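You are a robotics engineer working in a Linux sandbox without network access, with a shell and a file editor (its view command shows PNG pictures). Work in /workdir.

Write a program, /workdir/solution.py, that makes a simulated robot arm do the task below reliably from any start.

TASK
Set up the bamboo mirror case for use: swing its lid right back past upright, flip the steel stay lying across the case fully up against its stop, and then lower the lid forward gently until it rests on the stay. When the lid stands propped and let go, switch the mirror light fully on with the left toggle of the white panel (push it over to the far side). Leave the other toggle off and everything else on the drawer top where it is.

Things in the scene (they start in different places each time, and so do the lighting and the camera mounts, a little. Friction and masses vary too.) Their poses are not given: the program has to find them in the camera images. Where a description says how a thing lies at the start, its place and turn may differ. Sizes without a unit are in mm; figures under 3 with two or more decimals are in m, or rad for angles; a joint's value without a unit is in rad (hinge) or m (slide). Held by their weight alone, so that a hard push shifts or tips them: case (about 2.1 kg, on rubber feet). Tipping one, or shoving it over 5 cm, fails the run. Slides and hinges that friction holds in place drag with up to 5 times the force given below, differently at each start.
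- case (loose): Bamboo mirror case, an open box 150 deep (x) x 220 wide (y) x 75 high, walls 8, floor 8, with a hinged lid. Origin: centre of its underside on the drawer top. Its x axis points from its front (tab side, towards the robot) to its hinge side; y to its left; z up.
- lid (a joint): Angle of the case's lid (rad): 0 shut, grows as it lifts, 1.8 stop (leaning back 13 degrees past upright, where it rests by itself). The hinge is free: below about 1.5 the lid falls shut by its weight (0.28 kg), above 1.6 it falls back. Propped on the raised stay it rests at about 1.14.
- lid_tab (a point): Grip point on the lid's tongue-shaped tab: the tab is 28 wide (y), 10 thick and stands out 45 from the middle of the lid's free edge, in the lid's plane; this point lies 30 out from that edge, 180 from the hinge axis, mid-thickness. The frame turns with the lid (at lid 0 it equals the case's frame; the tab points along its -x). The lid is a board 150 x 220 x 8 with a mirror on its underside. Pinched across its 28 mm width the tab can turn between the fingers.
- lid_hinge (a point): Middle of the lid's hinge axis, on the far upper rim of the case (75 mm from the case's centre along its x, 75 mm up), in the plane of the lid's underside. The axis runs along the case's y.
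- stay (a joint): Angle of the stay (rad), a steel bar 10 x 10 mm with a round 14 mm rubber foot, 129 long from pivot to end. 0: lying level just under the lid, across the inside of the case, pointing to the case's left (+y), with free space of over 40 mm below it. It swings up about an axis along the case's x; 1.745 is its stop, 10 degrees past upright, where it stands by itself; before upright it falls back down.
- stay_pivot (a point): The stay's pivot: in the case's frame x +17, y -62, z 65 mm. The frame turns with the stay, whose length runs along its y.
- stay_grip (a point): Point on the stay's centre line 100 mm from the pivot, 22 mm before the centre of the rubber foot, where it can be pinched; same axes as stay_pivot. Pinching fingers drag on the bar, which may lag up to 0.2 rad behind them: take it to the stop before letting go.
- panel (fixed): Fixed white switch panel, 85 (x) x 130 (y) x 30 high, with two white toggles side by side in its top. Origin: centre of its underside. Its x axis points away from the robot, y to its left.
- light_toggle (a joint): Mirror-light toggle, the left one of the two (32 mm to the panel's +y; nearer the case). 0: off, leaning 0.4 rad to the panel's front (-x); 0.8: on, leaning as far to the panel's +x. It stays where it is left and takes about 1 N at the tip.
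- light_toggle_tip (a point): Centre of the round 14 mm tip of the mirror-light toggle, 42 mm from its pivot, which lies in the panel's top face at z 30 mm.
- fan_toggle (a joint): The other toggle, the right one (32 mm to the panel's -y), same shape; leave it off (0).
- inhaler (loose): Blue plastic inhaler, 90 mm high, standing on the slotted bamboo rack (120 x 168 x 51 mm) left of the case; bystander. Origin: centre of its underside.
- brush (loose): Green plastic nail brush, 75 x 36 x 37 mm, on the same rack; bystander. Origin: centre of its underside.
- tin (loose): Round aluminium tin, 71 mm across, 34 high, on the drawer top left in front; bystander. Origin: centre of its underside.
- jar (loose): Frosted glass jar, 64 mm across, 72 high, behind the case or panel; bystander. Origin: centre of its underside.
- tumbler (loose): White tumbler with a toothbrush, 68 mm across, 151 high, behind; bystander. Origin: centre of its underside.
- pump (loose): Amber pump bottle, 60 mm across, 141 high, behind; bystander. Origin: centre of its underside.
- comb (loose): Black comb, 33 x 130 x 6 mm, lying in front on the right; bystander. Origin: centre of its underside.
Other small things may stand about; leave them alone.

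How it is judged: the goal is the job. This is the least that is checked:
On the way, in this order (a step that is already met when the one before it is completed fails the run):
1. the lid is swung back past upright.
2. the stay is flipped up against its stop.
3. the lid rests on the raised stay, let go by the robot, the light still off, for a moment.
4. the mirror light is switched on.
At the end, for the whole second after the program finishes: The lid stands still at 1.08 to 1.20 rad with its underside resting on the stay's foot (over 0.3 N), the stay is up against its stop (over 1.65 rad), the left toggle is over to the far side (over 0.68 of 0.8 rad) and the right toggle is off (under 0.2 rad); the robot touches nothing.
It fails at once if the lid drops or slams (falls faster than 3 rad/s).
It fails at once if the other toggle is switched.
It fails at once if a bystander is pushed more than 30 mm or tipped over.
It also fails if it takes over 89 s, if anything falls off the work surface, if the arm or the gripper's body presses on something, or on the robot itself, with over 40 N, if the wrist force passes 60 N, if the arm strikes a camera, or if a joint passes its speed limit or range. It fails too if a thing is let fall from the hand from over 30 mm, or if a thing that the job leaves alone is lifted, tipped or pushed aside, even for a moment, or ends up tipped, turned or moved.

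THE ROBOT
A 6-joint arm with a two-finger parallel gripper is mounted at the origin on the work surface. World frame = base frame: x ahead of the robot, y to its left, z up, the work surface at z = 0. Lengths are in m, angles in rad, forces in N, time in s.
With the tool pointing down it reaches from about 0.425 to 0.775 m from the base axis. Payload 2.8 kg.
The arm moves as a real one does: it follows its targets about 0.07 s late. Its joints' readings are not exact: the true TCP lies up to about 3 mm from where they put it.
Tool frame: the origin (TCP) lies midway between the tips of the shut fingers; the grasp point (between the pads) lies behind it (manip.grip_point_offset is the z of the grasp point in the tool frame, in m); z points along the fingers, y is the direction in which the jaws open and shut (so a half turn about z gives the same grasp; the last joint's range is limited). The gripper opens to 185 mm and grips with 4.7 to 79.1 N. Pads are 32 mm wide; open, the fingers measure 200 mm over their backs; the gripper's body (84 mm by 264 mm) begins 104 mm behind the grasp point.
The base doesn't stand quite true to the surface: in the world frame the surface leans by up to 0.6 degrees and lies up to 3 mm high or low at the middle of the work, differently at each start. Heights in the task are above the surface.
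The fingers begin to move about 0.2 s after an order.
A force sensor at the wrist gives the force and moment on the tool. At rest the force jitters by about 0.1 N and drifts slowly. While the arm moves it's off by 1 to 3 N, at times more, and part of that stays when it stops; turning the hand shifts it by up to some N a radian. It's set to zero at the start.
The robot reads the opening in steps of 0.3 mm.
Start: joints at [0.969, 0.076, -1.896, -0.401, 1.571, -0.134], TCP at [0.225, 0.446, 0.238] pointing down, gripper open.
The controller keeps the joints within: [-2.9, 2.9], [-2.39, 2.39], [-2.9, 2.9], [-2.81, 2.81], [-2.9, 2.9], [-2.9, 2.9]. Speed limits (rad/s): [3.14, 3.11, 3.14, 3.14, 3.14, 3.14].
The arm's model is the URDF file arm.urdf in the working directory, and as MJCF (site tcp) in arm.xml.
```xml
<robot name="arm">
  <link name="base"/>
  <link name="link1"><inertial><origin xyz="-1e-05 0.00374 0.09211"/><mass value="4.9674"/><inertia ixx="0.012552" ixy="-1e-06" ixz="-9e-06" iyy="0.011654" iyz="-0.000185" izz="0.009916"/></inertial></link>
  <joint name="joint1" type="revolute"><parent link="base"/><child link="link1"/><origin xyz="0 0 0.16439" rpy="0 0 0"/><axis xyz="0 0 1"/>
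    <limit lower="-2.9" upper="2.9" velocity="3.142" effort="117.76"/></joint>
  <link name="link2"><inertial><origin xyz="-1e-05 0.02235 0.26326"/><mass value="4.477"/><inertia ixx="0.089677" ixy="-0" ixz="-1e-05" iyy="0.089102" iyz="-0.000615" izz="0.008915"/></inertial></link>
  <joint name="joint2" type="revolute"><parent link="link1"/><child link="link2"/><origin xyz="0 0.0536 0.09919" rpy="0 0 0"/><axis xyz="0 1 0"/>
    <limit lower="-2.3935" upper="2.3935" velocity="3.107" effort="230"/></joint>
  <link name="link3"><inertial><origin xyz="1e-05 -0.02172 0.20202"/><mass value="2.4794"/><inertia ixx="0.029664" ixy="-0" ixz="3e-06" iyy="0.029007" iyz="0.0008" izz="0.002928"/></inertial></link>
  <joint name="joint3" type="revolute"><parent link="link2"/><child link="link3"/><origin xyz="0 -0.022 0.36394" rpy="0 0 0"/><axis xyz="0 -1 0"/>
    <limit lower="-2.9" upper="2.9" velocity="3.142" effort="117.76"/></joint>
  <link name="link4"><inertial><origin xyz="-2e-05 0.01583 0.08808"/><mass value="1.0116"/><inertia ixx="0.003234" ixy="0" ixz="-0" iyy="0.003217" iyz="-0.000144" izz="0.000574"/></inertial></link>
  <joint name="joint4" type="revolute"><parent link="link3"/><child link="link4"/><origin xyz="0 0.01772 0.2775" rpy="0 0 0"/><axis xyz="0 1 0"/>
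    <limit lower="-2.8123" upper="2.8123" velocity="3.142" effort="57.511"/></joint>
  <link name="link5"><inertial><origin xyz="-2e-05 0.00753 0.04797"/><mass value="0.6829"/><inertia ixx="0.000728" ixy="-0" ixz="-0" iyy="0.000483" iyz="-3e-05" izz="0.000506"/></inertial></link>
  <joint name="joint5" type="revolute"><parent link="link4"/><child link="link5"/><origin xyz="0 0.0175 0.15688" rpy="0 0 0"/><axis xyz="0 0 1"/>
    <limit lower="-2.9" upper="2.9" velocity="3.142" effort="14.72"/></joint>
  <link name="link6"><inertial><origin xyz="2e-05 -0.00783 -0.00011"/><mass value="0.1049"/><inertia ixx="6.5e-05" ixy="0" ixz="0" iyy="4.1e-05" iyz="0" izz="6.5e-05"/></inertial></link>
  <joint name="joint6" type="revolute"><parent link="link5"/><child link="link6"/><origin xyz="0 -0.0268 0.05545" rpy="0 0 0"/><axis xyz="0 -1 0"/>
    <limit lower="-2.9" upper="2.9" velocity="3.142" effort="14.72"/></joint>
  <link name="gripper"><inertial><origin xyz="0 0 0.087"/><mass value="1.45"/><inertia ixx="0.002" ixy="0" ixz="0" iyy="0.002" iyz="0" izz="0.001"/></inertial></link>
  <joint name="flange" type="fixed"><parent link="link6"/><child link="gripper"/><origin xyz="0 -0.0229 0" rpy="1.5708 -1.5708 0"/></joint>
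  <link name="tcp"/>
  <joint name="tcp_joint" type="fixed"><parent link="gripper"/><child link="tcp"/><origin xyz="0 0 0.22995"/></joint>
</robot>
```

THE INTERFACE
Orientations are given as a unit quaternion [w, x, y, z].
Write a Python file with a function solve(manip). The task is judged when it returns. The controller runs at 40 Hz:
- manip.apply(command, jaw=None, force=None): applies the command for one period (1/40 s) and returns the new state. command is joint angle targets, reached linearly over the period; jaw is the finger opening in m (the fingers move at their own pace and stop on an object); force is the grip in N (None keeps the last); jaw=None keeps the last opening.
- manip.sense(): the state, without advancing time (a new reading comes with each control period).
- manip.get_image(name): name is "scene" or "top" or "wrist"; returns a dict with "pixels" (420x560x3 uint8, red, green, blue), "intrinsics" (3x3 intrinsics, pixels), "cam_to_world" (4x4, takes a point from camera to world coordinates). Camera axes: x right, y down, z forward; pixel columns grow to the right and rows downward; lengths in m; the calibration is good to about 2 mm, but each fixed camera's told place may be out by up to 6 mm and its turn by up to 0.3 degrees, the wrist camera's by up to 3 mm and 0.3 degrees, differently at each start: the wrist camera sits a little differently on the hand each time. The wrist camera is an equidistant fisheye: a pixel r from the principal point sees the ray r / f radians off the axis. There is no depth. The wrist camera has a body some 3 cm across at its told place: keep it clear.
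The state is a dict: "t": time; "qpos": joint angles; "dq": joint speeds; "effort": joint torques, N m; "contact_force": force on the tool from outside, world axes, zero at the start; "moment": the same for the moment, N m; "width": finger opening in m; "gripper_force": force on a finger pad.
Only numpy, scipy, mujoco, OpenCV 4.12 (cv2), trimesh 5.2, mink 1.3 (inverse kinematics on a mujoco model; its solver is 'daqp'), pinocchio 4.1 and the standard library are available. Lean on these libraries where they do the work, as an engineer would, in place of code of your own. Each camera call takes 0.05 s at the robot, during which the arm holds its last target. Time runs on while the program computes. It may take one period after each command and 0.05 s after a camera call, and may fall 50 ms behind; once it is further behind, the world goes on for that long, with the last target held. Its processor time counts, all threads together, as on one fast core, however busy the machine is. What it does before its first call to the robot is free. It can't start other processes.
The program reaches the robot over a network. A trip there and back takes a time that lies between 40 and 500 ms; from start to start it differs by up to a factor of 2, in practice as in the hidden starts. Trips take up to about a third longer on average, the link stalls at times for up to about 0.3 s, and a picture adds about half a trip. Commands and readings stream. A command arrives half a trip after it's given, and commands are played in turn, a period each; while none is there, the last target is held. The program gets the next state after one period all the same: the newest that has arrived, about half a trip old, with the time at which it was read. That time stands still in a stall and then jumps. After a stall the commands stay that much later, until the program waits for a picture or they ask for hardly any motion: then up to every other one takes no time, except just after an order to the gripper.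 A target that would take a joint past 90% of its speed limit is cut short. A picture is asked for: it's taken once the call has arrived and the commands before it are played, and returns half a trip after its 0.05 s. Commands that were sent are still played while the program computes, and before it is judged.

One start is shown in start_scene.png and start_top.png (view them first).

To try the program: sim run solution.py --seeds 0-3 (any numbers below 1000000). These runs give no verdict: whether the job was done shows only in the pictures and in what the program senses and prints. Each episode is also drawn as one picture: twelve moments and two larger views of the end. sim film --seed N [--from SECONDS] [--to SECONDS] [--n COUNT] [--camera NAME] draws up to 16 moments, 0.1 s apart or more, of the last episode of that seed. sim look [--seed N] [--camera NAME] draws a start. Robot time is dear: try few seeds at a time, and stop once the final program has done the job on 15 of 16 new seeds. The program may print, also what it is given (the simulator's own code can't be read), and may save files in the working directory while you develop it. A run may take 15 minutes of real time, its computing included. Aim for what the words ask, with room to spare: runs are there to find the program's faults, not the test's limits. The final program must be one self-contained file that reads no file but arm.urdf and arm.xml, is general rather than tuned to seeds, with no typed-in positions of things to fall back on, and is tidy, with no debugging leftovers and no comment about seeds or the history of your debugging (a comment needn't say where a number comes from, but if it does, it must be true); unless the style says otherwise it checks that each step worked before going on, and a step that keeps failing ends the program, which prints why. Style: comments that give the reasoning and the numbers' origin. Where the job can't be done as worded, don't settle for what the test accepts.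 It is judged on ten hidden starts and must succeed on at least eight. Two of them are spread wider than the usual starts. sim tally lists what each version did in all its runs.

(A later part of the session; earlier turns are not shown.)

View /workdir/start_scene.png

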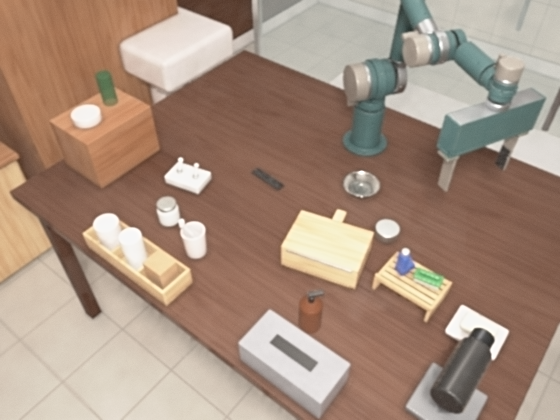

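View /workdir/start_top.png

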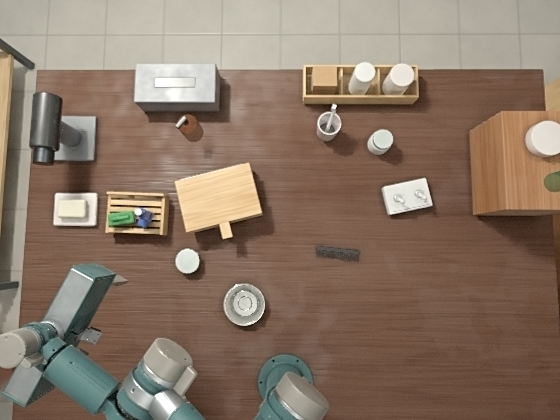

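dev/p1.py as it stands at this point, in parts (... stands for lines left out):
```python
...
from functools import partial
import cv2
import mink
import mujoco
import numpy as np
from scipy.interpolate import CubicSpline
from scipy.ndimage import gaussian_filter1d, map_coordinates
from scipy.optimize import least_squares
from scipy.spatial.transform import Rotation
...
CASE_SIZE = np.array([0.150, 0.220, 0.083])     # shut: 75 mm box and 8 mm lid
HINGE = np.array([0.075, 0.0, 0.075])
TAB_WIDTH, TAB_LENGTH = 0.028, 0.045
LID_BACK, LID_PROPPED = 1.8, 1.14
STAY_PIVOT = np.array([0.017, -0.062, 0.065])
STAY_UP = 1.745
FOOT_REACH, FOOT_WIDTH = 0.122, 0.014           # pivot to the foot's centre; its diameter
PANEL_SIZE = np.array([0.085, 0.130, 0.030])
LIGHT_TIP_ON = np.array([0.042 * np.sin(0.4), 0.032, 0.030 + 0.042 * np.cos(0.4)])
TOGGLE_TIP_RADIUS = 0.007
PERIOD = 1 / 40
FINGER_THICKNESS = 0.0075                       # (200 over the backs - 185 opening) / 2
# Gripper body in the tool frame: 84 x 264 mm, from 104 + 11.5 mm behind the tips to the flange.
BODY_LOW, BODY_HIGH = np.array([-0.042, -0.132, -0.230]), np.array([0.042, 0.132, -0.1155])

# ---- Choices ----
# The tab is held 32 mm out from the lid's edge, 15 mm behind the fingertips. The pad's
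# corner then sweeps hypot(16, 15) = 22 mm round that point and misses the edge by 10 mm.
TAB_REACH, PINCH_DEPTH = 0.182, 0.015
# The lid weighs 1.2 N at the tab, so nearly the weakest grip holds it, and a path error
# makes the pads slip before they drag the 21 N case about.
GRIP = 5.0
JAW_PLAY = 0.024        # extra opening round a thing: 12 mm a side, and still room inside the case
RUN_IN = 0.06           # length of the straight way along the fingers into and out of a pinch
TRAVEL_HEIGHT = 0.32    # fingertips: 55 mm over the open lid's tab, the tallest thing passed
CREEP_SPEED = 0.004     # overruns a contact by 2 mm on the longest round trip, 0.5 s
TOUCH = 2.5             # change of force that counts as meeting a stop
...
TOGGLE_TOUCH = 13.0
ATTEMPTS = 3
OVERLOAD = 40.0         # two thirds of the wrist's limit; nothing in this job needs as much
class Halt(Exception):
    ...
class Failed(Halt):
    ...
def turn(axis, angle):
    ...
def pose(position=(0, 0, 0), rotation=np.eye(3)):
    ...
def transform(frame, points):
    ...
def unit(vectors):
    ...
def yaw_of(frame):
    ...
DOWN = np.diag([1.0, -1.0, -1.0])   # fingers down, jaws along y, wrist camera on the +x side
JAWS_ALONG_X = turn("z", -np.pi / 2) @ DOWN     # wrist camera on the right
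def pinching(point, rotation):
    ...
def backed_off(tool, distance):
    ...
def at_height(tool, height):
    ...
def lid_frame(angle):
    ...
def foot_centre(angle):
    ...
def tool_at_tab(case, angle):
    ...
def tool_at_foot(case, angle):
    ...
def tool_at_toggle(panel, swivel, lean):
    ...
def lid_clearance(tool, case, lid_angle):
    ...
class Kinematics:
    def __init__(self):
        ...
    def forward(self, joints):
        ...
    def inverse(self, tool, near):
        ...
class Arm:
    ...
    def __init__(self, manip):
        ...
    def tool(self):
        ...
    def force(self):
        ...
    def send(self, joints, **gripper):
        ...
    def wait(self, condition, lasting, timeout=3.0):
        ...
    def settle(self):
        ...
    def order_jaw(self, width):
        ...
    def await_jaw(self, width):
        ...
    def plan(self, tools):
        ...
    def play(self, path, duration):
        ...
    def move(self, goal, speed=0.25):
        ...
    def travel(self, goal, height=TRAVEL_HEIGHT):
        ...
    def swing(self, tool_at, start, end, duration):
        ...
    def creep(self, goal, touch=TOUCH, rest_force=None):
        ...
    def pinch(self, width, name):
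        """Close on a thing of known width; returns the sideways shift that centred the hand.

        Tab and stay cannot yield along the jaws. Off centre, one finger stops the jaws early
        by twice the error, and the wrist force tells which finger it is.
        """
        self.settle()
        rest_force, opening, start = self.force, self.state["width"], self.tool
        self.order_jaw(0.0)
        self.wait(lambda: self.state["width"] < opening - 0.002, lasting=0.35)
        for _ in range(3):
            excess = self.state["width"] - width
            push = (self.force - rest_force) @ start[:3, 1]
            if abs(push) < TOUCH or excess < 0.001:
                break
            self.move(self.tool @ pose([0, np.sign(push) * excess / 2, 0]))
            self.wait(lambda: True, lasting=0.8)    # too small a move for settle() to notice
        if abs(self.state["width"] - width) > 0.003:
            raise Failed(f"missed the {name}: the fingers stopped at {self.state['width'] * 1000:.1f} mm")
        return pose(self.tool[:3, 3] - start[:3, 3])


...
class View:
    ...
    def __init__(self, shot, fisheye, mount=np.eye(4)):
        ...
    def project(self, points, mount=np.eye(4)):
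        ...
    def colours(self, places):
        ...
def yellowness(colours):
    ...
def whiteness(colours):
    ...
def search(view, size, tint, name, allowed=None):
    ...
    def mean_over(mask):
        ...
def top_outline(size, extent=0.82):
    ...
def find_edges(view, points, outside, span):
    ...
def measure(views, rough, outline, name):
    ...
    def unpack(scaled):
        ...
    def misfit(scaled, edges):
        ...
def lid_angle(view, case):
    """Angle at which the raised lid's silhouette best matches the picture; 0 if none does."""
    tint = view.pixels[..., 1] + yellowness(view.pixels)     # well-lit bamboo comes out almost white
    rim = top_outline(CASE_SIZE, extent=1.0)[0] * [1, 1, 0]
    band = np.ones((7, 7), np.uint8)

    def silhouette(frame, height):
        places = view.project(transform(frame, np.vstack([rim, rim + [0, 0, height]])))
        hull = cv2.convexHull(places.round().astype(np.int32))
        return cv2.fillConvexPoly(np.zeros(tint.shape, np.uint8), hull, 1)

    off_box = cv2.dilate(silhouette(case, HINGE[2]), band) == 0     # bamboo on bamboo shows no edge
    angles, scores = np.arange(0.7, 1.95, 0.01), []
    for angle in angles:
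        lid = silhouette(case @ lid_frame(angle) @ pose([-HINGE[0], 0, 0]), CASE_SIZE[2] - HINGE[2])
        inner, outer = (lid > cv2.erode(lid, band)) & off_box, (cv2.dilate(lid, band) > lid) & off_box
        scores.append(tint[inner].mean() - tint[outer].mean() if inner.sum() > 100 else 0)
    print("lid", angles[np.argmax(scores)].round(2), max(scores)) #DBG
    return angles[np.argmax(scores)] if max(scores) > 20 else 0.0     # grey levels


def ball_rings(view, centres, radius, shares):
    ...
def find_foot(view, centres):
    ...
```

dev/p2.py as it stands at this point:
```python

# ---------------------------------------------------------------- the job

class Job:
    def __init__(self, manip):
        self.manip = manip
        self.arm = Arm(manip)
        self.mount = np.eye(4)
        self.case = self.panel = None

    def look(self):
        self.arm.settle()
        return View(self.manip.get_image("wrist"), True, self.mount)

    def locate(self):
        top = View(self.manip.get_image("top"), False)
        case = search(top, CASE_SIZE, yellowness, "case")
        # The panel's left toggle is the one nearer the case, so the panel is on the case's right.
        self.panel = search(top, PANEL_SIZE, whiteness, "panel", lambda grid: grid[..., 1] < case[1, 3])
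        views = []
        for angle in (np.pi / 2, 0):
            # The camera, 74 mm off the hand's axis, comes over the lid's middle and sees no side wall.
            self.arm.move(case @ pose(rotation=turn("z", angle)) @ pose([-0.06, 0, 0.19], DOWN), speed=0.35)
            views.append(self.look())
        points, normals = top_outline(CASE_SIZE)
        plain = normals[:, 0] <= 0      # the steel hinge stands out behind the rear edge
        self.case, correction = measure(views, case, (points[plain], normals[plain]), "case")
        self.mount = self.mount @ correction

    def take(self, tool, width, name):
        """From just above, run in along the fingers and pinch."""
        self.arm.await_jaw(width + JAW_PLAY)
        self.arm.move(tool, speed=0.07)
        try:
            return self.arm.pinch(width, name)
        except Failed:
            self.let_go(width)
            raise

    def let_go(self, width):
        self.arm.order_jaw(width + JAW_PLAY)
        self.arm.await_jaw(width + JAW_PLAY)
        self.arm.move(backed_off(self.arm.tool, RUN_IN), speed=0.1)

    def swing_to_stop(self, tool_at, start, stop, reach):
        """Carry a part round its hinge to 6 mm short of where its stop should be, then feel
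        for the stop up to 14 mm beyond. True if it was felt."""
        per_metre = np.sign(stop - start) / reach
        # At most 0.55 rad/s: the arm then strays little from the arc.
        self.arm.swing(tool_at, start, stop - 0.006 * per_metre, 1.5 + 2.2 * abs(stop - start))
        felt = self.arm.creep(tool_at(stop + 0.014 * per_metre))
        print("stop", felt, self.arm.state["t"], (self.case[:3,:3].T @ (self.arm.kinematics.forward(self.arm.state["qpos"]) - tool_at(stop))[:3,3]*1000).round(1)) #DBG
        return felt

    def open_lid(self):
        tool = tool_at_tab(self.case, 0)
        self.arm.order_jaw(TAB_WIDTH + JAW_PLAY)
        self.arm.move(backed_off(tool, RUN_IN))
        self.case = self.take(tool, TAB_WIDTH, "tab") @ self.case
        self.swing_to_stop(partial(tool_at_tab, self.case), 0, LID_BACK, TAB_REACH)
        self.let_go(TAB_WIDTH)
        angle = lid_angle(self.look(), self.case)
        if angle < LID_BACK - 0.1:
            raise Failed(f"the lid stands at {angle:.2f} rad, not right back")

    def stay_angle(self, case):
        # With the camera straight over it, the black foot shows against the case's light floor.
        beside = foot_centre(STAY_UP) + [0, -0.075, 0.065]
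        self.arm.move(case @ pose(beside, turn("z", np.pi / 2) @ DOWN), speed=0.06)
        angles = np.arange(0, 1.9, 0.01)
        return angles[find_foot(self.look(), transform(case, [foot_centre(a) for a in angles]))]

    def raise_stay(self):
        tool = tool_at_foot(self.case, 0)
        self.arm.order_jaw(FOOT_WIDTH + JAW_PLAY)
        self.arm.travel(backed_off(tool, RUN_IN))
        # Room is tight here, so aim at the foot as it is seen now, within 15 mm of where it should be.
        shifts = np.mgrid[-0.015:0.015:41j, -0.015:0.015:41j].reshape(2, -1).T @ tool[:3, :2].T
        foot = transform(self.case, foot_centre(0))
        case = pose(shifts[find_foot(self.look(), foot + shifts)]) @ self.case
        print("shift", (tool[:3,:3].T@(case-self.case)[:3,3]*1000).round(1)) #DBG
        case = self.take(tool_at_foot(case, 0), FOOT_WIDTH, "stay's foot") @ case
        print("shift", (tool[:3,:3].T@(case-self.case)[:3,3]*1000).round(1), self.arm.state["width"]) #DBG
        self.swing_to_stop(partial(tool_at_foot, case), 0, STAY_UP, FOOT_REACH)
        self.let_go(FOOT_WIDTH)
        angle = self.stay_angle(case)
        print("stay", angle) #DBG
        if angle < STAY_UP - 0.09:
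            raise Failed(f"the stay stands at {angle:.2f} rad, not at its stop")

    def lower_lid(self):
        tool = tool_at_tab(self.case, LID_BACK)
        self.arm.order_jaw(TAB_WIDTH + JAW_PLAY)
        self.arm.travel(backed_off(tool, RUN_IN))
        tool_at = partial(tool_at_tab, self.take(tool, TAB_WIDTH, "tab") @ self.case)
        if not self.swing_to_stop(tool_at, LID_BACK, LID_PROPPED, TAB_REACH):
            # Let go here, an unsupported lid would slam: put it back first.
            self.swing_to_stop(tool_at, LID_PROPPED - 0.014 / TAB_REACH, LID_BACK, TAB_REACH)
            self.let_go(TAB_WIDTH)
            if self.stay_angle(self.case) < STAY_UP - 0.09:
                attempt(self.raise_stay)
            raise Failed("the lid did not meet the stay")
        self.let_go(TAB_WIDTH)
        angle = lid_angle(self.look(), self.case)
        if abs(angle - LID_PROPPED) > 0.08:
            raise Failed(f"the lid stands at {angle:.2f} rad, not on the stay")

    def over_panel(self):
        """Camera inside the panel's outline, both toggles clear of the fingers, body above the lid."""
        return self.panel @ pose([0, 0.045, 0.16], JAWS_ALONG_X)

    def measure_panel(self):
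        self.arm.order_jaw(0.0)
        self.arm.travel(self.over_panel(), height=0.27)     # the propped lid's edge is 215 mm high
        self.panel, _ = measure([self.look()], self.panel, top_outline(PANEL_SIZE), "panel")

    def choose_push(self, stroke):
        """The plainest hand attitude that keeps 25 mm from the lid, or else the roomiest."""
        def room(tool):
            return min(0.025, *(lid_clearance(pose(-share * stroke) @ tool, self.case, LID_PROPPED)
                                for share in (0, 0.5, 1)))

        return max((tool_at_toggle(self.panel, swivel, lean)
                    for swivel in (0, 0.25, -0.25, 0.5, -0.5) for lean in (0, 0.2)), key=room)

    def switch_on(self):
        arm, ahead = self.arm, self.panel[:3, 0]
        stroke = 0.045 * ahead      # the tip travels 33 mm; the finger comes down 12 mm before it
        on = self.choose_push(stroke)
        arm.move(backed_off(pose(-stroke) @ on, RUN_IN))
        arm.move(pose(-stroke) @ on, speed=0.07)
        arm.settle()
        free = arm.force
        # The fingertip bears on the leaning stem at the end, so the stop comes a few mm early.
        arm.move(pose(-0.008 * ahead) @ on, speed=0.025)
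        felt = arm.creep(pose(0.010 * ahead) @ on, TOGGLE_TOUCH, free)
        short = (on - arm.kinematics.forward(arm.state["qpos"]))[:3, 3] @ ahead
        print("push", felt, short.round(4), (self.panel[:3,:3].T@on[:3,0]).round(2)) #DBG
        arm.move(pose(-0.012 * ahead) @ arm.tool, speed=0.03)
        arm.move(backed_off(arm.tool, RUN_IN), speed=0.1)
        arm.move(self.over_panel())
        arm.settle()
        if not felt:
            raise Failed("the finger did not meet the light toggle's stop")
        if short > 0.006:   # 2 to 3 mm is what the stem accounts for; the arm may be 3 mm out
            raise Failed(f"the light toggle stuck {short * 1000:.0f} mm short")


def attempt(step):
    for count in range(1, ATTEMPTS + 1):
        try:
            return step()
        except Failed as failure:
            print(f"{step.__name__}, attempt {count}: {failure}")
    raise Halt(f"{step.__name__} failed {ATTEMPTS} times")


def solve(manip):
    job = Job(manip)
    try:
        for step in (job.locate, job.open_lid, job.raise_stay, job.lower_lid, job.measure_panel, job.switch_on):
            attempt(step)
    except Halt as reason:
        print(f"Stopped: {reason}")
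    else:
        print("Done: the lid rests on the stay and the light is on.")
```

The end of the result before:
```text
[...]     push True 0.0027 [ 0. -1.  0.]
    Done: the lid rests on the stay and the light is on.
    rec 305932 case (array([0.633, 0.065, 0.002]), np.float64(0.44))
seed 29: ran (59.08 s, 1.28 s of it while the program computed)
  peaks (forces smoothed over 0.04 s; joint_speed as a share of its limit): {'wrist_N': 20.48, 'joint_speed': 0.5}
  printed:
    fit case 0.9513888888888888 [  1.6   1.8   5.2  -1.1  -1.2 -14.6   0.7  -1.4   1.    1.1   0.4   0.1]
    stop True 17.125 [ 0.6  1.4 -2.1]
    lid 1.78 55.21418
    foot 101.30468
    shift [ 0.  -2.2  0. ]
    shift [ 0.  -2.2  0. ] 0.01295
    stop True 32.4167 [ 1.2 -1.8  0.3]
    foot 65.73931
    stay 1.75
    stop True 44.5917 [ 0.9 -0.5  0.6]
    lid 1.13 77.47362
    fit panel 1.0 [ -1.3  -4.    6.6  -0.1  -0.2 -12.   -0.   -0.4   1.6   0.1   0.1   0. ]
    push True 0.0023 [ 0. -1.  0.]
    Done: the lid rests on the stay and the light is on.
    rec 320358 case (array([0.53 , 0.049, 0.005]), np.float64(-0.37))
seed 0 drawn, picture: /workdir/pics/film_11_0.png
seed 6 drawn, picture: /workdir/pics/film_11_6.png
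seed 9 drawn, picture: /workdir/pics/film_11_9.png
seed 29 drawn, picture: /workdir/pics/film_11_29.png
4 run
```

```bash
cd /workdir; python3 - <<'E'
import re
s=open('dev/p1.py').read()+open('dev/p2.py').read()
s=''.join(l for l in s.splitlines(True) if '#DBG' not in l)
def rep(a,b):
    global s
    assert s.count(a)==1,a
    s=s.replace(a,b)
rep("max(scores) > 20","max(scores) > 15")
rep('not right back")\n','not right back")\n        print(f"The lid is back, seen at {angle:.2f} rad.")\n')
rep('not at its stop")\n','not at its stop")\n        print(f"The stay is up, seen at {angle:.2f} rad.")\n')
rep('not on the stay")\n','not on the stay")\n        print(f"The lid is propped, seen at {angle:.2f} rad.")\n')
rep('mm short")\n','mm short")\n        print("The light toggle is against its far stop.")\n')
rep("class Job:\n",'class Job:\n    """The steps of the job. Each checks its own result and raises Failed if it did not work."""\n\n')
rep("a path error\n# makes","a path error\n# makes")
rep("        self.arm.move(backed_off(tool, RUN_IN))\n        self.case = self.take","        self.arm.move(backed_off(tool, RUN_IN))\n        self.case = self.take")
rep("        self.order_jaw(0.0)\n","        self.order_jaw(0.0)\n        # Once moving, the fingers close at about 0.18 m/s: 0.35 s covers the whole opening.\n")
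s=re.sub(r'\n+(\n(?:def |class |# -{20}))',r'\n\n\1',s)
s=re.sub(r'(# -{20,} [a-z ]+\n)\n\n',r'\1\n',s)
open('solution.py','w').write(s)
E
cat solution.py; python3 -m pyflakes solution.py
```

```text
"""Prop the mirror case's lid on its stay, then switch the mirror light on.

The top camera finds the case and the panel roughly and the wrist camera measures them.
Lid and stay are then carried round their hinges in a light pinch, and every swing ends
in a slow creep until the wrist sensor feels the stop. Lid and stay are then checked in a
wrist picture; the toggle, white on white, is checked by where its stop is felt.

Lengths are in m, angles in rad, forces in N. A pose is a 4x4 matrix; "case" and "panel"
are the poses of those things in the world.
"""
from functools import partial

import cv2
import mink
import mujoco
import numpy as np
from scipy.interpolate import CubicSpline
from scipy.ndimage import gaussian_filter1d, map_coordinates
from scipy.optimize import least_squares
from scipy.spatial.transform import Rotation

# ---- Geometry, from the task description ----
CASE_SIZE = np.array([0.150, 0.220, 0.083])     # shut: 75 mm box and 8 mm lid
HINGE = np.array([0.075, 0.0, 0.075])
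TAB_WIDTH, TAB_LENGTH = 0.028, 0.045
LID_BACK, LID_PROPPED = 1.8, 1.14
STAY_PIVOT = np.array([0.017, -0.062, 0.065])
STAY_UP = 1.745
FOOT_REACH, FOOT_WIDTH = 0.122, 0.014           # pivot to the foot's centre; its diameter
PANEL_SIZE = np.array([0.085, 0.130, 0.030])
LIGHT_TIP_ON = np.array([0.042 * np.sin(0.4), 0.032, 0.030 + 0.042 * np.cos(0.4)])
TOGGLE_TIP_RADIUS = 0.007
PERIOD = 1 / 40
FINGER_THICKNESS = 0.0075                       # (200 over the backs - 185 opening) / 2
# Gripper body in the tool frame: 84 x 264 mm, from 104 + 11.5 mm behind the tips to the flange.
BODY_LOW, BODY_HIGH = np.array([-0.042, -0.132, -0.230]), np.array([0.042, 0.132, -0.1155])

# ---- Choices ----
# The tab is held 32 mm out from the lid's edge, 15 mm behind the fingertips. The pad's
# corner then sweeps hypot(16, 15) = 22 mm round that point and misses the edge by 10 mm.
TAB_REACH, PINCH_DEPTH = 0.182, 0.015
# The lid weighs 1.2 N at the tab, so nearly the weakest grip holds it, and a path error
# makes the pads slip before they drag the 21 N case about.
GRIP = 5.0
JAW_PLAY = 0.024        # extra opening round a thing: 12 mm a side, and still room inside the case
RUN_IN = 0.06           # length of the straight way along the fingers into and out of a pinch
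TRAVEL_HEIGHT = 0.32    # fingertips: 55 mm over the open lid's tab, the tallest thing passed
CREEP_SPEED = 0.004     # overruns a contact by 2 mm on the longest round trip, 0.5 s
TOUCH = 2.5             # change of force that counts as meeting a stop
# The toggle may drag with 5 N at its tip and so with about 8 N on its stem: well over that is its stop.
TOGGLE_TOUCH = 13.0
ATTEMPTS = 3
OVERLOAD = 40.0         # two thirds of the wrist's limit; nothing in this job needs as much


class Halt(Exception):
    """The job cannot go on; the message says why."""


class Failed(Halt):
    """A step did not work, but the hand is empty and may try again."""


# ---------------------------------------------------------------- geometry

def turn(axis, angle):
    return Rotation.from_euler(axis, angle).as_matrix()


def pose(position=(0, 0, 0), rotation=np.eye(3)):
    result = np.eye(4)
    result[:3, :3], result[:3, 3] = rotation, position
    return result


def transform(frame, points):
    return np.asarray(points) @ frame[:3, :3].T + frame[:3, 3]


def unit(vectors):
    return vectors / np.linalg.norm(vectors, axis=-1, keepdims=True)


def yaw_of(frame):
    return np.arctan2(frame[1, 0], frame[0, 0])


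DOWN = np.diag([1.0, -1.0, -1.0])   # fingers down, jaws along y, wrist camera on the +x side
JAWS_ALONG_X = turn("z", -np.pi / 2) @ DOWN     # wrist camera on the right


def pinching(point, rotation):
    """Tool pose that has the point between the pads."""
    return pose(point, rotation) @ pose([0, 0, PINCH_DEPTH])


def backed_off(tool, distance):
    return tool @ pose([0, 0, -distance])


def at_height(tool, height):
    return pose([tool[0, 3], tool[1, 3], height], tool[:3, :3])


def lid_frame(angle):
    """In the case's frame: origin on the hinge, the lid along -x, its underside at z = 0."""
    return pose(HINGE, turn("y", angle))


def foot_centre(angle):
    return STAY_PIVOT + FOOT_REACH * np.array([0, np.cos(angle), np.sin(angle)])


def tool_at_tab(case, angle):
    """Tool pose that holds the tab across its width at this lid angle.

    The tab turns between the pads. The open lid's tab is high and far, at the limit for a
    hand pointing straight down, so the wrist trails by up to 0.3 rad as the lid rises.
    """
    point = transform(lid_frame(angle), [-TAB_REACH, 0, 0.004])
    return case @ pinching(point, turn("y", -0.3 * angle / LID_BACK) @ DOWN)


def tool_at_foot(case, angle):
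    """Tool pose that holds the stay's round foot, a ball joint between the pads.

    The jaws must lie across the bar, so the long gripper body points at the open lid and,
    held upright, would hit it. The jaw axis is therefore rolled about the bar: 0.48 rad
    clears the lid by about 20 mm, while the 10 mm bar (13.5 mm across at that roll) is
    still thinner than the foot. The roll is eased as the body rises over the lid.

    Wrist pictures show a ledge on the left wall that ends 12 mm past the foot's centre. The
    32 mm pads are set 9 mm towards the pivot, which leaves it 5 mm of room. The foot was seen
    to wander up to 4 mm towards the pads' edge, so once above the ledge they slide 5 mm back.
    """
    roll = 0.48 - 0.3 * (angle / STAY_UP) ** 2
    jaws = turn("x", angle) @ [np.cos(roll), 0, np.sin(roll)]
    fingers = unit(jaws * jaws[2] - [0, 0, 1])      # as near straight down as the jaws allow
    rotation = np.column_stack([np.cross(jaws, fingers), jaws, fingers])
    inset = np.interp(angle, [0.15, 0.7], [0.009, 0.004])
    return case @ pinching(foot_centre(angle), rotation) @ pose([-inset, 0, 0])


def tool_at_toggle(panel, swivel, lean):
    """Tool pose in which the flat back of a shut finger holds the light toggle fully on.

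    The fingertip is 10 mm below the centre of the toggle's tip, which allows for the error
    in height. Pitching by 0.08 rad lifts the far end of the gripper's body to over 30 mm above
    the 151 mm tumbler; swivel and lean move the body away from the lid.
    """
    rotation = turn("z", swivel) @ turn("x", lean) @ turn("y", -0.08) @ JAWS_ALONG_X
    behind_tip = pose([0, TOGGLE_TIP_RADIUS + FINGER_THICKNESS, 0.010])
    return panel @ pose(LIGHT_TIP_ON, rotation) @ behind_tip


def lid_clearance(tool, case, lid_angle):
    """Least distance from the gripper's body to the lid and its tab."""
    board = np.mgrid[-CASE_SIZE[0]:0:16j, -CASE_SIZE[1] / 2:CASE_SIZE[1] / 2:23j, 0:0:1j]
    tab = np.mgrid[-CASE_SIZE[0] - TAB_LENGTH:-CASE_SIZE[0]:5j, -TAB_WIDTH / 2:TAB_WIDTH / 2:3j, 0:0:1j]
    points = np.hstack([board.reshape(3, -1), tab.reshape(3, -1)]).T
    points = transform(np.linalg.inv(tool) @ case @ lid_frame(lid_angle), points)
    return np.linalg.norm(points - np.clip(points, BODY_LOW, BODY_HIGH), axis=1).min()


# ---------------------------------------------------------------- the arm

class Kinematics:
    def __init__(self):
        model = mujoco.MjModel.from_xml_path("arm.xml")
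        self.limits = model.jnt_range[:, 1] - 0.05      # the ranges are symmetric
        self.configuration = mink.Configuration(model)
        self.task = mink.FrameTask("tcp", "site", position_cost=1.0, orientation_cost=0.3)

    def forward(self, joints):
        self.configuration.update(np.asarray(joints))
        return self.configuration.get_transform_frame_to_world("tcp", "site").as_matrix()

    def inverse(self, tool, near):
        """Joints for the tool pose. Steps are kept short so as to stay on the branch of near."""
        self.configuration.update(np.asarray(near))
        self.task.set_target(mink.SE3.from_matrix(tool))
        for _ in range(60):
            step = mink.solve_ik(self.configuration, [self.task], 1.0, "daqp", damping=1e-6, limits=[])
            size = np.abs(step).max()
            self.configuration.integrate_inplace(step, 0.3 / max(size, 0.3))
            if size < 1e-3:
                break
        joints = self.configuration.q
        if np.linalg.norm(self.task.compute_error(self.configuration)) > 1e-3 or any(abs(joints) > self.limits):
            raise Halt(f"the arm cannot reach {tool[:3, 3].round(3)}")
        return joints


class Arm:
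    """Streams smooth joint paths. The link is too slow for a force loop, so force is used
    only to end slow moves and to correct the hand while it stands still."""

    def __init__(self, manip):
        self.kinematics = Kinematics()
        self.manip = manip
        self.state = manip.sense()
        self.target = np.array(self.state["qpos"])

    @property
    def tool(self):
        return self.kinematics.forward(self.target)

    @property
    def force(self):
        return np.array(self.state["contact_force"])

    def send(self, joints, **gripper):
        self.target = joints
        self.state = self.manip.apply(joints, **gripper)

    def wait(self, condition, lasting, timeout=3.0):
        """Hold still until the condition has lasted so long on the robot's own clock, which
        stops in a stall, so that stale readings cannot satisfy it. False on timeout."""
        since = None
        for _ in range(int(timeout / PERIOD)):
            self.send(self.target)
            if not condition():
                since = None
            elif since is None:
                since = self.state["t"]
            elif self.state["t"] - since >= lasting:
                return True
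        return False

    def settle(self):
        """Wait for the readings to catch up. Holding a thing, joints were seen to rest 0.008 rad off."""
        self.wait(lambda: np.abs(self.state["qpos"] - self.target).max() < 0.02
                  and np.abs(self.state["dq"]).max() < 0.015, lasting=0.15, timeout=1.5)

    def order_jaw(self, width):
        self.send(self.target, jaw=width, force=GRIP)

    def await_jaw(self, width):
        if not self.wait(lambda: abs(self.state["width"] - width) < 0.002, lasting=0.0):
            raise Halt(f"the fingers did not go to {width * 1000:.0f} mm")

    def plan(self, tools):
        path = [self.target]
        for tool in tools:
            path.append(self.kinematics.inverse(tool, path[-1]))
        return np.array(path)

    def play(self, path, duration):
        """Run through evenly spaced joint waypoints, starting and ending at rest."""
        # The cosine profile peaks at pi / 2 times the mean speed; 1.6 rad/s is half the limit.
        travel = np.abs(np.diff(path, axis=0)).max() * (len(path) - 1)
        duration = max(duration, travel * np.pi / 2 / 1.6)
        spline = CubicSpline(np.linspace(0, 1, len(path)), path)
        for phase in np.linspace(0, np.pi, int(duration / PERIOD) + 2)[1:]:
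            self.send(spline((1 - np.cos(phase)) / 2))
            if np.linalg.norm(self.force) > OVERLOAD:
                raise Halt(f"the hand met {np.linalg.norm(self.force):.0f} N of resistance")

    def move(self, goal, speed=0.25):
        """Straight line to a tool pose, at this mean speed or less."""
        start = self.tool
        shift = goal[:3, 3] - start[:3, 3]
        twist = Rotation.from_matrix(goal[:3, :3] @ start[:3, :3].T)
        tools = [pose(start[:3, 3] + share * shift, (twist ** share).as_matrix() @ start[:3, :3])
                 for share in np.linspace(0, 1, 9)[1:]]
        distance = np.linalg.norm(shift)
        # The root term keeps the peak acceleration of short moves at about 1.2 m/s^2.
        self.play(self.plan(tools), max(distance / speed, 2 * np.sqrt(distance), 0.25))

    def travel(self, goal, height=TRAVEL_HEIGHT):
        """Come down on a tool pose from above."""
        self.move(at_height(goal, height))
        self.move(goal)

    def swing(self, tool_at, start, end, duration):
        """Follow tool_at(angle) from the present angle to another."""
        self.play(self.plan([tool_at(a) for a in np.linspace(start, end, 17)[1:]]), duration)

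    def creep(self, goal, touch=TOUCH, rest_force=None):
        """Inch towards a pose a few mm away; True if something resisted by more than touch,
        counted from rest_force or else from the force at the outset.

        The news of a contact is a round trip old, so the hand goes back to where it was felt.
        """
        self.settle()
        start, end = self.plan([goal])
        shift = goal[:3, 3] - self.tool[:3, 3]
        droop = start - self.state["qpos"]
        if rest_force is None:
            rest_force = self.force
        steps = int(np.linalg.norm(shift) / CREEP_SPEED / PERIOD) + 1
        for step in range(1, steps + int(0.8 / PERIOD)):    # 0.8 s more for the last readings
            self.send(start + (end - start) * min(step / steps, 1))
            if (rest_force - self.force) @ unit(shift) > touch:
                self.play(np.array([self.target, self.state["qpos"] + droop]), 0.2)
                return True
        return False

    def pinch(self, width, name):
        """Close on a thing of known width; returns the sideways shift that centred the hand.

        Tab and stay cannot yield along the jaws. Off centre, one finger stops the jaws early
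        by twice the error, and the wrist force tells which finger it is.
        """
        self.settle()
        rest_force, opening, start = self.force, self.state["width"], self.tool
        self.order_jaw(0.0)
        # Once moving, the fingers close at about 0.18 m/s: 0.35 s covers the whole opening.
        self.wait(lambda: self.state["width"] < opening - 0.002, lasting=0.35)
        for _ in range(3):
            excess = self.state["width"] - width
            push = (self.force - rest_force) @ start[:3, 1]
            if abs(push) < TOUCH or excess < 0.001:
                break
            self.move(self.tool @ pose([0, np.sign(push) * excess / 2, 0]))
            self.wait(lambda: True, lasting=0.8)    # too small a move for settle() to notice
        if abs(self.state["width"] - width) > 0.003:
            raise Failed(f"missed the {name}: the fingers stopped at {self.state['width'] * 1000:.1f} mm")
        return pose(self.tool[:3, 3] - start[:3, 3])


# ---------------------------------------------------------------- vision

class View:
    """A picture with its camera. mount corrects the camera's told pose."""

    def __init__(self, shot, fisheye, mount=np.eye(4)):
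        self.pixels = np.asarray(shot["pixels"], np.float32)
        self.intrinsics = np.asarray(shot["intrinsics"])
        self.camera = np.asarray(shot["cam_to_world"]) @ mount
        self.fisheye = fisheye

    def project(self, points, mount=np.eye(4)):
        local = transform(np.linalg.inv(self.camera @ mount), points)
        across, ahead = local[..., :2], local[..., 2:]
        if self.fisheye:
            radius = np.linalg.norm(across, axis=-1, keepdims=True) + 1e-12
            flat = across / radius * np.arctan2(radius, ahead)
< truncated lines 339-345 >
... order=1, mode="nearest")
                         for c in range(3)], axis=-1)


def yellowness(colours):
    """High on bamboo; low on the red-brown top, on glare and on white things."""
    return colours[..., 1] - colours[..., 2]


def whiteness(colours):
    return 2 * colours.min(axis=-1) - colours.max(axis=-1)


def search(view, size, tint, name, allowed=None):
    """Rough pose of a box: the rectangle of its top's size that is most tinted against all four sides.

    The picture is laid flat at the height of the top, over all that the arm can reach ahead.
    Both boxes face the robot, which settles the half turn that a rectangle leaves open.
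    """
    cell, rim = 0.004, 0.012
    grid = np.moveaxis(np.mgrid[0.2:0.9:cell, -0.7:0.7:cell, 0:1], 0, -1)[:, :, 0] + [0, 0, size[2]]
    flat = tint(view.colours(view.project(grid))).astype(np.float32)
    permitted = True if allowed is None else allowed(grid)
    reach = int((np.hypot(*size[:2]) / 2 + rim) / cell) + 1
    offsets = np.moveaxis(np.mgrid[-reach:reach + 1, -reach:reach + 1], 0, -1) * cell

    def mean_over(mask):
        return cv2.filter2D(flat, -1, (mask / mask.sum()).astype(np.float32))

    best, found = -np.inf, None
    for yaw in np.arange(-1.2, 1.21, 0.06):
        local = offsets @ turn("z", yaw)[:2, :2]
        beyond = np.abs(local) - size[:2] / 2
        sides = [mean_over((sign * local[..., axis] > size[axis] / 2) & (beyond[..., axis] < rim)
                           & (beyond[..., 1 - axis] < 0)) for axis in (0, 1) for sign in (-1, 1)]
        # The worst side counts only by half: a neighbour of the same colour may stand there.
        score = mean_over(beyond.max(axis=-1) < 0) - (np.max(sides, axis=0) + np.mean(sides, axis=0)) / 2
        score = np.where(permitted, score, -np.inf)
        if score.max() > best:
            best = score.max()
            x, y, _ = grid.reshape(-1, 3)[score.argmax()]
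            found = pose([x, y, 0], turn("z", yaw))
    if best < 8:    # grey levels
        raise Failed(f"the {name} is not to be seen from above")
    return found


def top_outline(size, extent=0.82):
    """Points along that share of each side of a box's top, and their outward normals."""
    points, normals = [], []
    for normal in np.array([[1, 0, 0], [-1, 0, 0], [0, 1, 0], [0, -1, 0]]):
        for share in np.linspace(-extent, extent, 24):
            points.append((normal + share * np.cross([0, 0, 1], normal) + [0, 0, 2]) * size / 2)
            normals.append(normal)
    return np.array(points), np.array(normals, float)


def find_edges(view, points, outside, span):
    """For each point, the pixel within span where the picture darkens fastest towards outside."""
    places = view.project(points)
    outward = unit(view.project(outside) - places)
    steps = np.arange(-span, span + 0.1, 0.25)
    green = view.colours(places[:, None] + steps[:, None] * outward[:, None])[..., 1]
    slope = gaussian_filter1d(green, 3, axis=1, order=1, mode="nearest")
    return places + steps[slope.argmin(axis=1), None] * outward, outward


def measure(views, rough, outline, name):
    """Fit a light box's top rim to wrist pictures taken from above it.

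    Returns its pose and a correction to the camera's mount; pictures with the hand turned
    different ways tell the two apart.
    """
    points, normals = outline
    # Expected spread of each unknown (shift, then turn; box, then mount): about half the
    # tolerances in the task, and wide for the box's place and yaw.
    spread = np.array([0.05, 0.05, 0.003, 0.005, 0.005, 0.3] + [0.0015] * 3 + [0.0025] * 3)

    def unpack(scaled):
        box, mount = (pose(v[:3], Rotation.from_rotvec(v[3:]).as_matrix())
                      for v in (scaled * spread).reshape(2, 6))
        return rough @ box, mount

    def misfit(scaled, edges):
        box, mount = unpack(scaled)
        return np.concatenate([((view.project(transform(box, points), mount) - places) * outward).sum(axis=1)
                               for view, (places, outward) in zip(views, edges)])

    scaled = np.zeros(12)
    for span in (24, 8, 4):     # pixels; the first covers the top camera's error
        box, mount = unpack(scaled)
        edges = []
        for view in views:
            seen = view.camera @ np.linalg.inv(view.camera @ mount) @ box    # as the told camera has it
            edges.append(find_edges(view, transform(seen, points), transform(seen, points + 0.001 * normals), span))
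        scaled = least_squares(lambda s: np.concatenate([np.arcsinh(misfit(s, edges) * 12 / span) * span / 12, s]),
                               scaled, max_nfev=15).x
    agreeing = np.mean(np.abs(misfit(scaled, edges)) < 1.0)
    if agreeing < 0.5:
        raise Failed(f"only {agreeing:.0%} of the {name}'s outline fits the wrist pictures")
    return unpack(scaled)


def lid_angle(view, case):
    """Angle at which the raised lid's silhouette best matches the picture; 0 if none does."""
    tint = view.pixels[..., 1] + yellowness(view.pixels)     # well-lit bamboo comes out almost white
    rim = top_outline(CASE_SIZE, extent=1.0)[0] * [1, 1, 0]
    band = np.ones((7, 7), np.uint8)

    def silhouette(frame, height):
        places = view.project(transform(frame, np.vstack([rim, rim + [0, 0, height]])))
        hull = cv2.convexHull(places.round().astype(np.int32))
        return cv2.fillConvexPoly(np.zeros(tint.shape, np.uint8), hull, 1)

    off_box = cv2.dilate(silhouette(case, HINGE[2]), band) == 0     # bamboo on bamboo shows no edge
    angles, scores = np.arange(0.7, 1.95, 0.01), []
    for angle in angles:
        lid = silhouette(case @ lid_frame(angle) @ pose([-HINGE[0], 0, 0]), CASE_SIZE[2] - HINGE[2])
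        inner, outer = (lid > cv2.erode(lid, band)) & off_box, (cv2.dilate(lid, band) > lid) & off_box
        scores.append(tint[inner].mean() - tint[outer].mean() if inner.sum() > 100 else 0)
    return angles[np.argmax(scores)] if max(scores) > 15 else 0.0     # grey levels


def ball_rings(view, centres, radius, shares):
    """Colours on circles round each possible place of a ball, as [share of radius, bearing, place]."""
    around = np.linspace(0, 2 * np.pi, 24, endpoint=False)[:, None, None]
    sight = unit(centres - view.camera[:3, 3])
    across = unit(np.cross(sight, view.camera[:3, 0]))
    circle = np.cos(around) * across + np.sin(around) * np.cross(sight, across)
    return np.array([view.colours(view.project(centres + share * radius * circle)) for share in shares])


def find_foot(view, centres):
    """Index of the place at which the stay's black foot is seen."""
    red = ball_rings(view, centres, FOOT_WIDTH / 2, (0.4, 0.8, 1.25))[..., 0]
    # The lower quartile marks down dark strips, which are not light all the way round.
    scores = (red[2].mean(axis=0) + np.percentile(red[2], 25, axis=0)) / 2 - red[:2].mean(axis=(0, 1))
    if scores.max() < 25:   # grey levels
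        raise Failed("the stay's foot is not to be seen")
    return scores.argmax()


# ---------------------------------------------------------------- the job

class Job:
    """The steps of the job. Each checks its own result and raises Failed if it did not work."""

    def __init__(self, manip):
        self.manip = manip
        self.arm = Arm(manip)
        self.mount = np.eye(4)
        self.case = self.panel = None

    def look(self):
        self.arm.settle()
        return View(self.manip.get_image("wrist"), True, self.mount)

    def locate(self):
        top = View(self.manip.get_image("top"), False)
        case = search(top, CASE_SIZE, yellowness, "case")
        # The panel's left toggle is the one nearer the case, so the panel is on the case's right.
        self.panel = search(top, PANEL_SIZE, whiteness, "panel", lambda grid: grid[..., 1] < case[1, 3])
        views = []
        for angle in (np.pi / 2, 0):
            # The camera, 74 mm off the hand's axis, comes over the lid's middle and sees no side wall.
            self.arm.move(case @ pose(rotation=turn("z", angle)) @ pose([-0.06, 0, 0.19], DOWN), speed=0.35)
            views.append(self.look())
        points, normals = top_outline(CASE_SIZE)
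        plain = normals[:, 0] <= 0      # the steel hinge stands out behind the rear edge
        self.case, correction = measure(views, case, (points[plain], normals[plain]), "case")
        self.mount = self.mount @ correction

    def take(self, tool, width, name):
        """From just above, run in along the fingers and pinch."""
        self.arm.await_jaw(width + JAW_PLAY)
        self.arm.move(tool, speed=0.07)
        try:
            return self.arm.pinch(width, name)
        except Failed:
            self.let_go(width)
            raise

    def let_go(self, width):
        self.arm.order_jaw(width + JAW_PLAY)
        self.arm.await_jaw(width + JAW_PLAY)
        self.arm.move(backed_off(self.arm.tool, RUN_IN), speed=0.1)

    def swing_to_stop(self, tool_at, start, stop, reach):
        """Carry a part round its hinge to 6 mm short of where its stop should be, then feel
        for the stop up to 14 mm beyond. True if it was felt."""
        per_metre = np.sign(stop - start) / reach
        # At most 0.55 rad/s: the arm then strays little from the arc.
        self.arm.swing(tool_at, start, stop - 0.006 * per_metre, 1.5 + 2.2 * abs(stop - start))
        felt = self.arm.creep(tool_at(stop + 0.014 * per_metre))
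        return felt

    def open_lid(self):
        tool = tool_at_tab(self.case, 0)
        self.arm.order_jaw(TAB_WIDTH + JAW_PLAY)
        self.arm.move(backed_off(tool, RUN_IN))
        self.case = self.take(tool, TAB_WIDTH, "tab") @ self.case
        self.swing_to_stop(partial(tool_at_tab, self.case), 0, LID_BACK, TAB_REACH)
        self.let_go(TAB_WIDTH)
        angle = lid_angle(self.look(), self.case)
        if angle < LID_BACK - 0.1:
            raise Failed(f"the lid stands at {angle:.2f} rad, not right back")
        print(f"The lid is back, seen at {angle:.2f} rad.")

    def stay_angle(self, case):
        # With the camera straight over it, the black foot shows against the case's light floor.
        beside = foot_centre(STAY_UP) + [0, -0.075, 0.065]
        self.arm.move(case @ pose(beside, turn("z", np.pi / 2) @ DOWN), speed=0.06)
        angles = np.arange(0, 1.9, 0.01)
        return angles[find_foot(self.look(), transform(case, [foot_centre(a) for a in angles]))]

    def raise_stay(self):
        tool = tool_at_foot(self.case, 0)
        self.arm.order_jaw(FOOT_WIDTH + JAW_PLAY)
        self.arm.travel(backed_off(tool, RUN_IN))
        # Room is tight here, so aim at the foot as it is seen now, within 15 mm of where it should be.
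        shifts = np.mgrid[-0.015:0.015:41j, -0.015:0.015:41j].reshape(2, -1).T @ tool[:3, :2].T
        foot = transform(self.case, foot_centre(0))
        case = pose(shifts[find_foot(self.look(), foot + shifts)]) @ self.case
        case = self.take(tool_at_foot(case, 0), FOOT_WIDTH, "stay's foot") @ case
        self.swing_to_stop(partial(tool_at_foot, case), 0, STAY_UP, FOOT_REACH)
        self.let_go(FOOT_WIDTH)
        angle = self.stay_angle(case)
        if angle < STAY_UP - 0.09:
            raise Failed(f"the stay stands at {angle:.2f} rad, not at its stop")
        print(f"The stay is up, seen at {angle:.2f} rad.")

    def lower_lid(self):
        tool = tool_at_tab(self.case, LID_BACK)
        self.arm.order_jaw(TAB_WIDTH + JAW_PLAY)
        self.arm.travel(backed_off(tool, RUN_IN))
        tool_at = partial(tool_at_tab, self.take(tool, TAB_WIDTH, "tab") @ self.case)
        if not self.swing_to_stop(tool_at, LID_BACK, LID_PROPPED, TAB_REACH):
            # Let go here, an unsupported lid would slam: put it back first.
            self.swing_to_stop(tool_at, LID_PROPPED - 0.014 / TAB_REACH, LID_BACK, TAB_REACH)
            self.let_go(TAB_WIDTH)
            if self.stay_angle(self.case) < STAY_UP - 0.09:
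                attempt(self.raise_stay)
            raise Failed("the lid did not meet the stay")
        self.let_go(TAB_WIDTH)
        angle = lid_angle(self.look(), self.case)
        if abs(angle - LID_PROPPED) > 0.08:
            raise Failed(f"the lid stands at {angle:.2f} rad, not on the stay")
        print(f"The lid is propped, seen at {angle:.2f} rad.")

    def over_panel(self):
        """Camera inside the panel's outline, both toggles clear of the fingers, body above the lid."""
        return self.panel @ pose([0, 0.045, 0.16], JAWS_ALONG_X)

    def measure_panel(self):
        self.arm.order_jaw(0.0)
        self.arm.travel(self.over_panel(), height=0.27)     # the propped lid's edge is 215 mm high
        self.panel, _ = measure([self.look()], self.panel, top_outline(PANEL_SIZE), "panel")

    def choose_push(self, stroke):
        """The plainest hand attitude that keeps 25 mm from the lid, or else the roomiest."""
        def room(tool):
            return min(0.025, *(lid_clearance(pose(-share * stroke) @ tool, self.case, LID_PROPPED)
                                for share in (0, 0.5, 1)))

        return max((tool_at_toggle(self.panel, swivel, lean)
                    for swivel in (0, 0.25, -0.25, 0.5, -0.5) for lean in (0, 0.2)), key=room)

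    def switch_on(self):
        arm, ahead = self.arm, self.panel[:3, 0]
        stroke = 0.045 * ahead      # the tip travels 33 mm; the finger comes down 12 mm before it
        on = self.choose_push(stroke)
        arm.move(backed_off(pose(-stroke) @ on, RUN_IN))
        arm.move(pose(-stroke) @ on, speed=0.07)
        arm.settle()
        free = arm.force
        # The fingertip bears on the leaning stem at the end, so the stop comes a few mm early.
        arm.move(pose(-0.008 * ahead) @ on, speed=0.025)
        felt = arm.creep(pose(0.010 * ahead) @ on, TOGGLE_TOUCH, free)
        short = (on - arm.kinematics.forward(arm.state["qpos"]))[:3, 3] @ ahead
        arm.move(pose(-0.012 * ahead) @ arm.tool, speed=0.03)
        arm.move(backed_off(arm.tool, RUN_IN), speed=0.1)
        arm.move(self.over_panel())
        arm.settle()
        if not felt:
            raise Failed("the finger did not meet the light toggle's stop")
        if short > 0.006:   # 2 to 3 mm is what the stem accounts for; the arm may be 3 mm out
            raise Failed(f"the light toggle stuck {short * 1000:.0f} mm short")
        print("The light toggle is against its far stop.")


def attempt(step):
    for count in range(1, ATTEMPTS + 1):
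        try:
            return step()
        except Failed as failure:
            print(f"{step.__name__}, attempt {count}: {failure}")
    raise Halt(f"{step.__name__} failed {ATTEMPTS} times")


def solve(manip):
    job = Job(manip)
    try:
        for step in (job.locate, job.open_lid, job.raise_stay, job.lower_lid, job.measure_panel, job.switch_on):
            attempt(step)
    except Halt as reason:
        print(f"Stopped: {reason}")
    else:
        print("Done: the lid rests on the stay and the light is on.")
```

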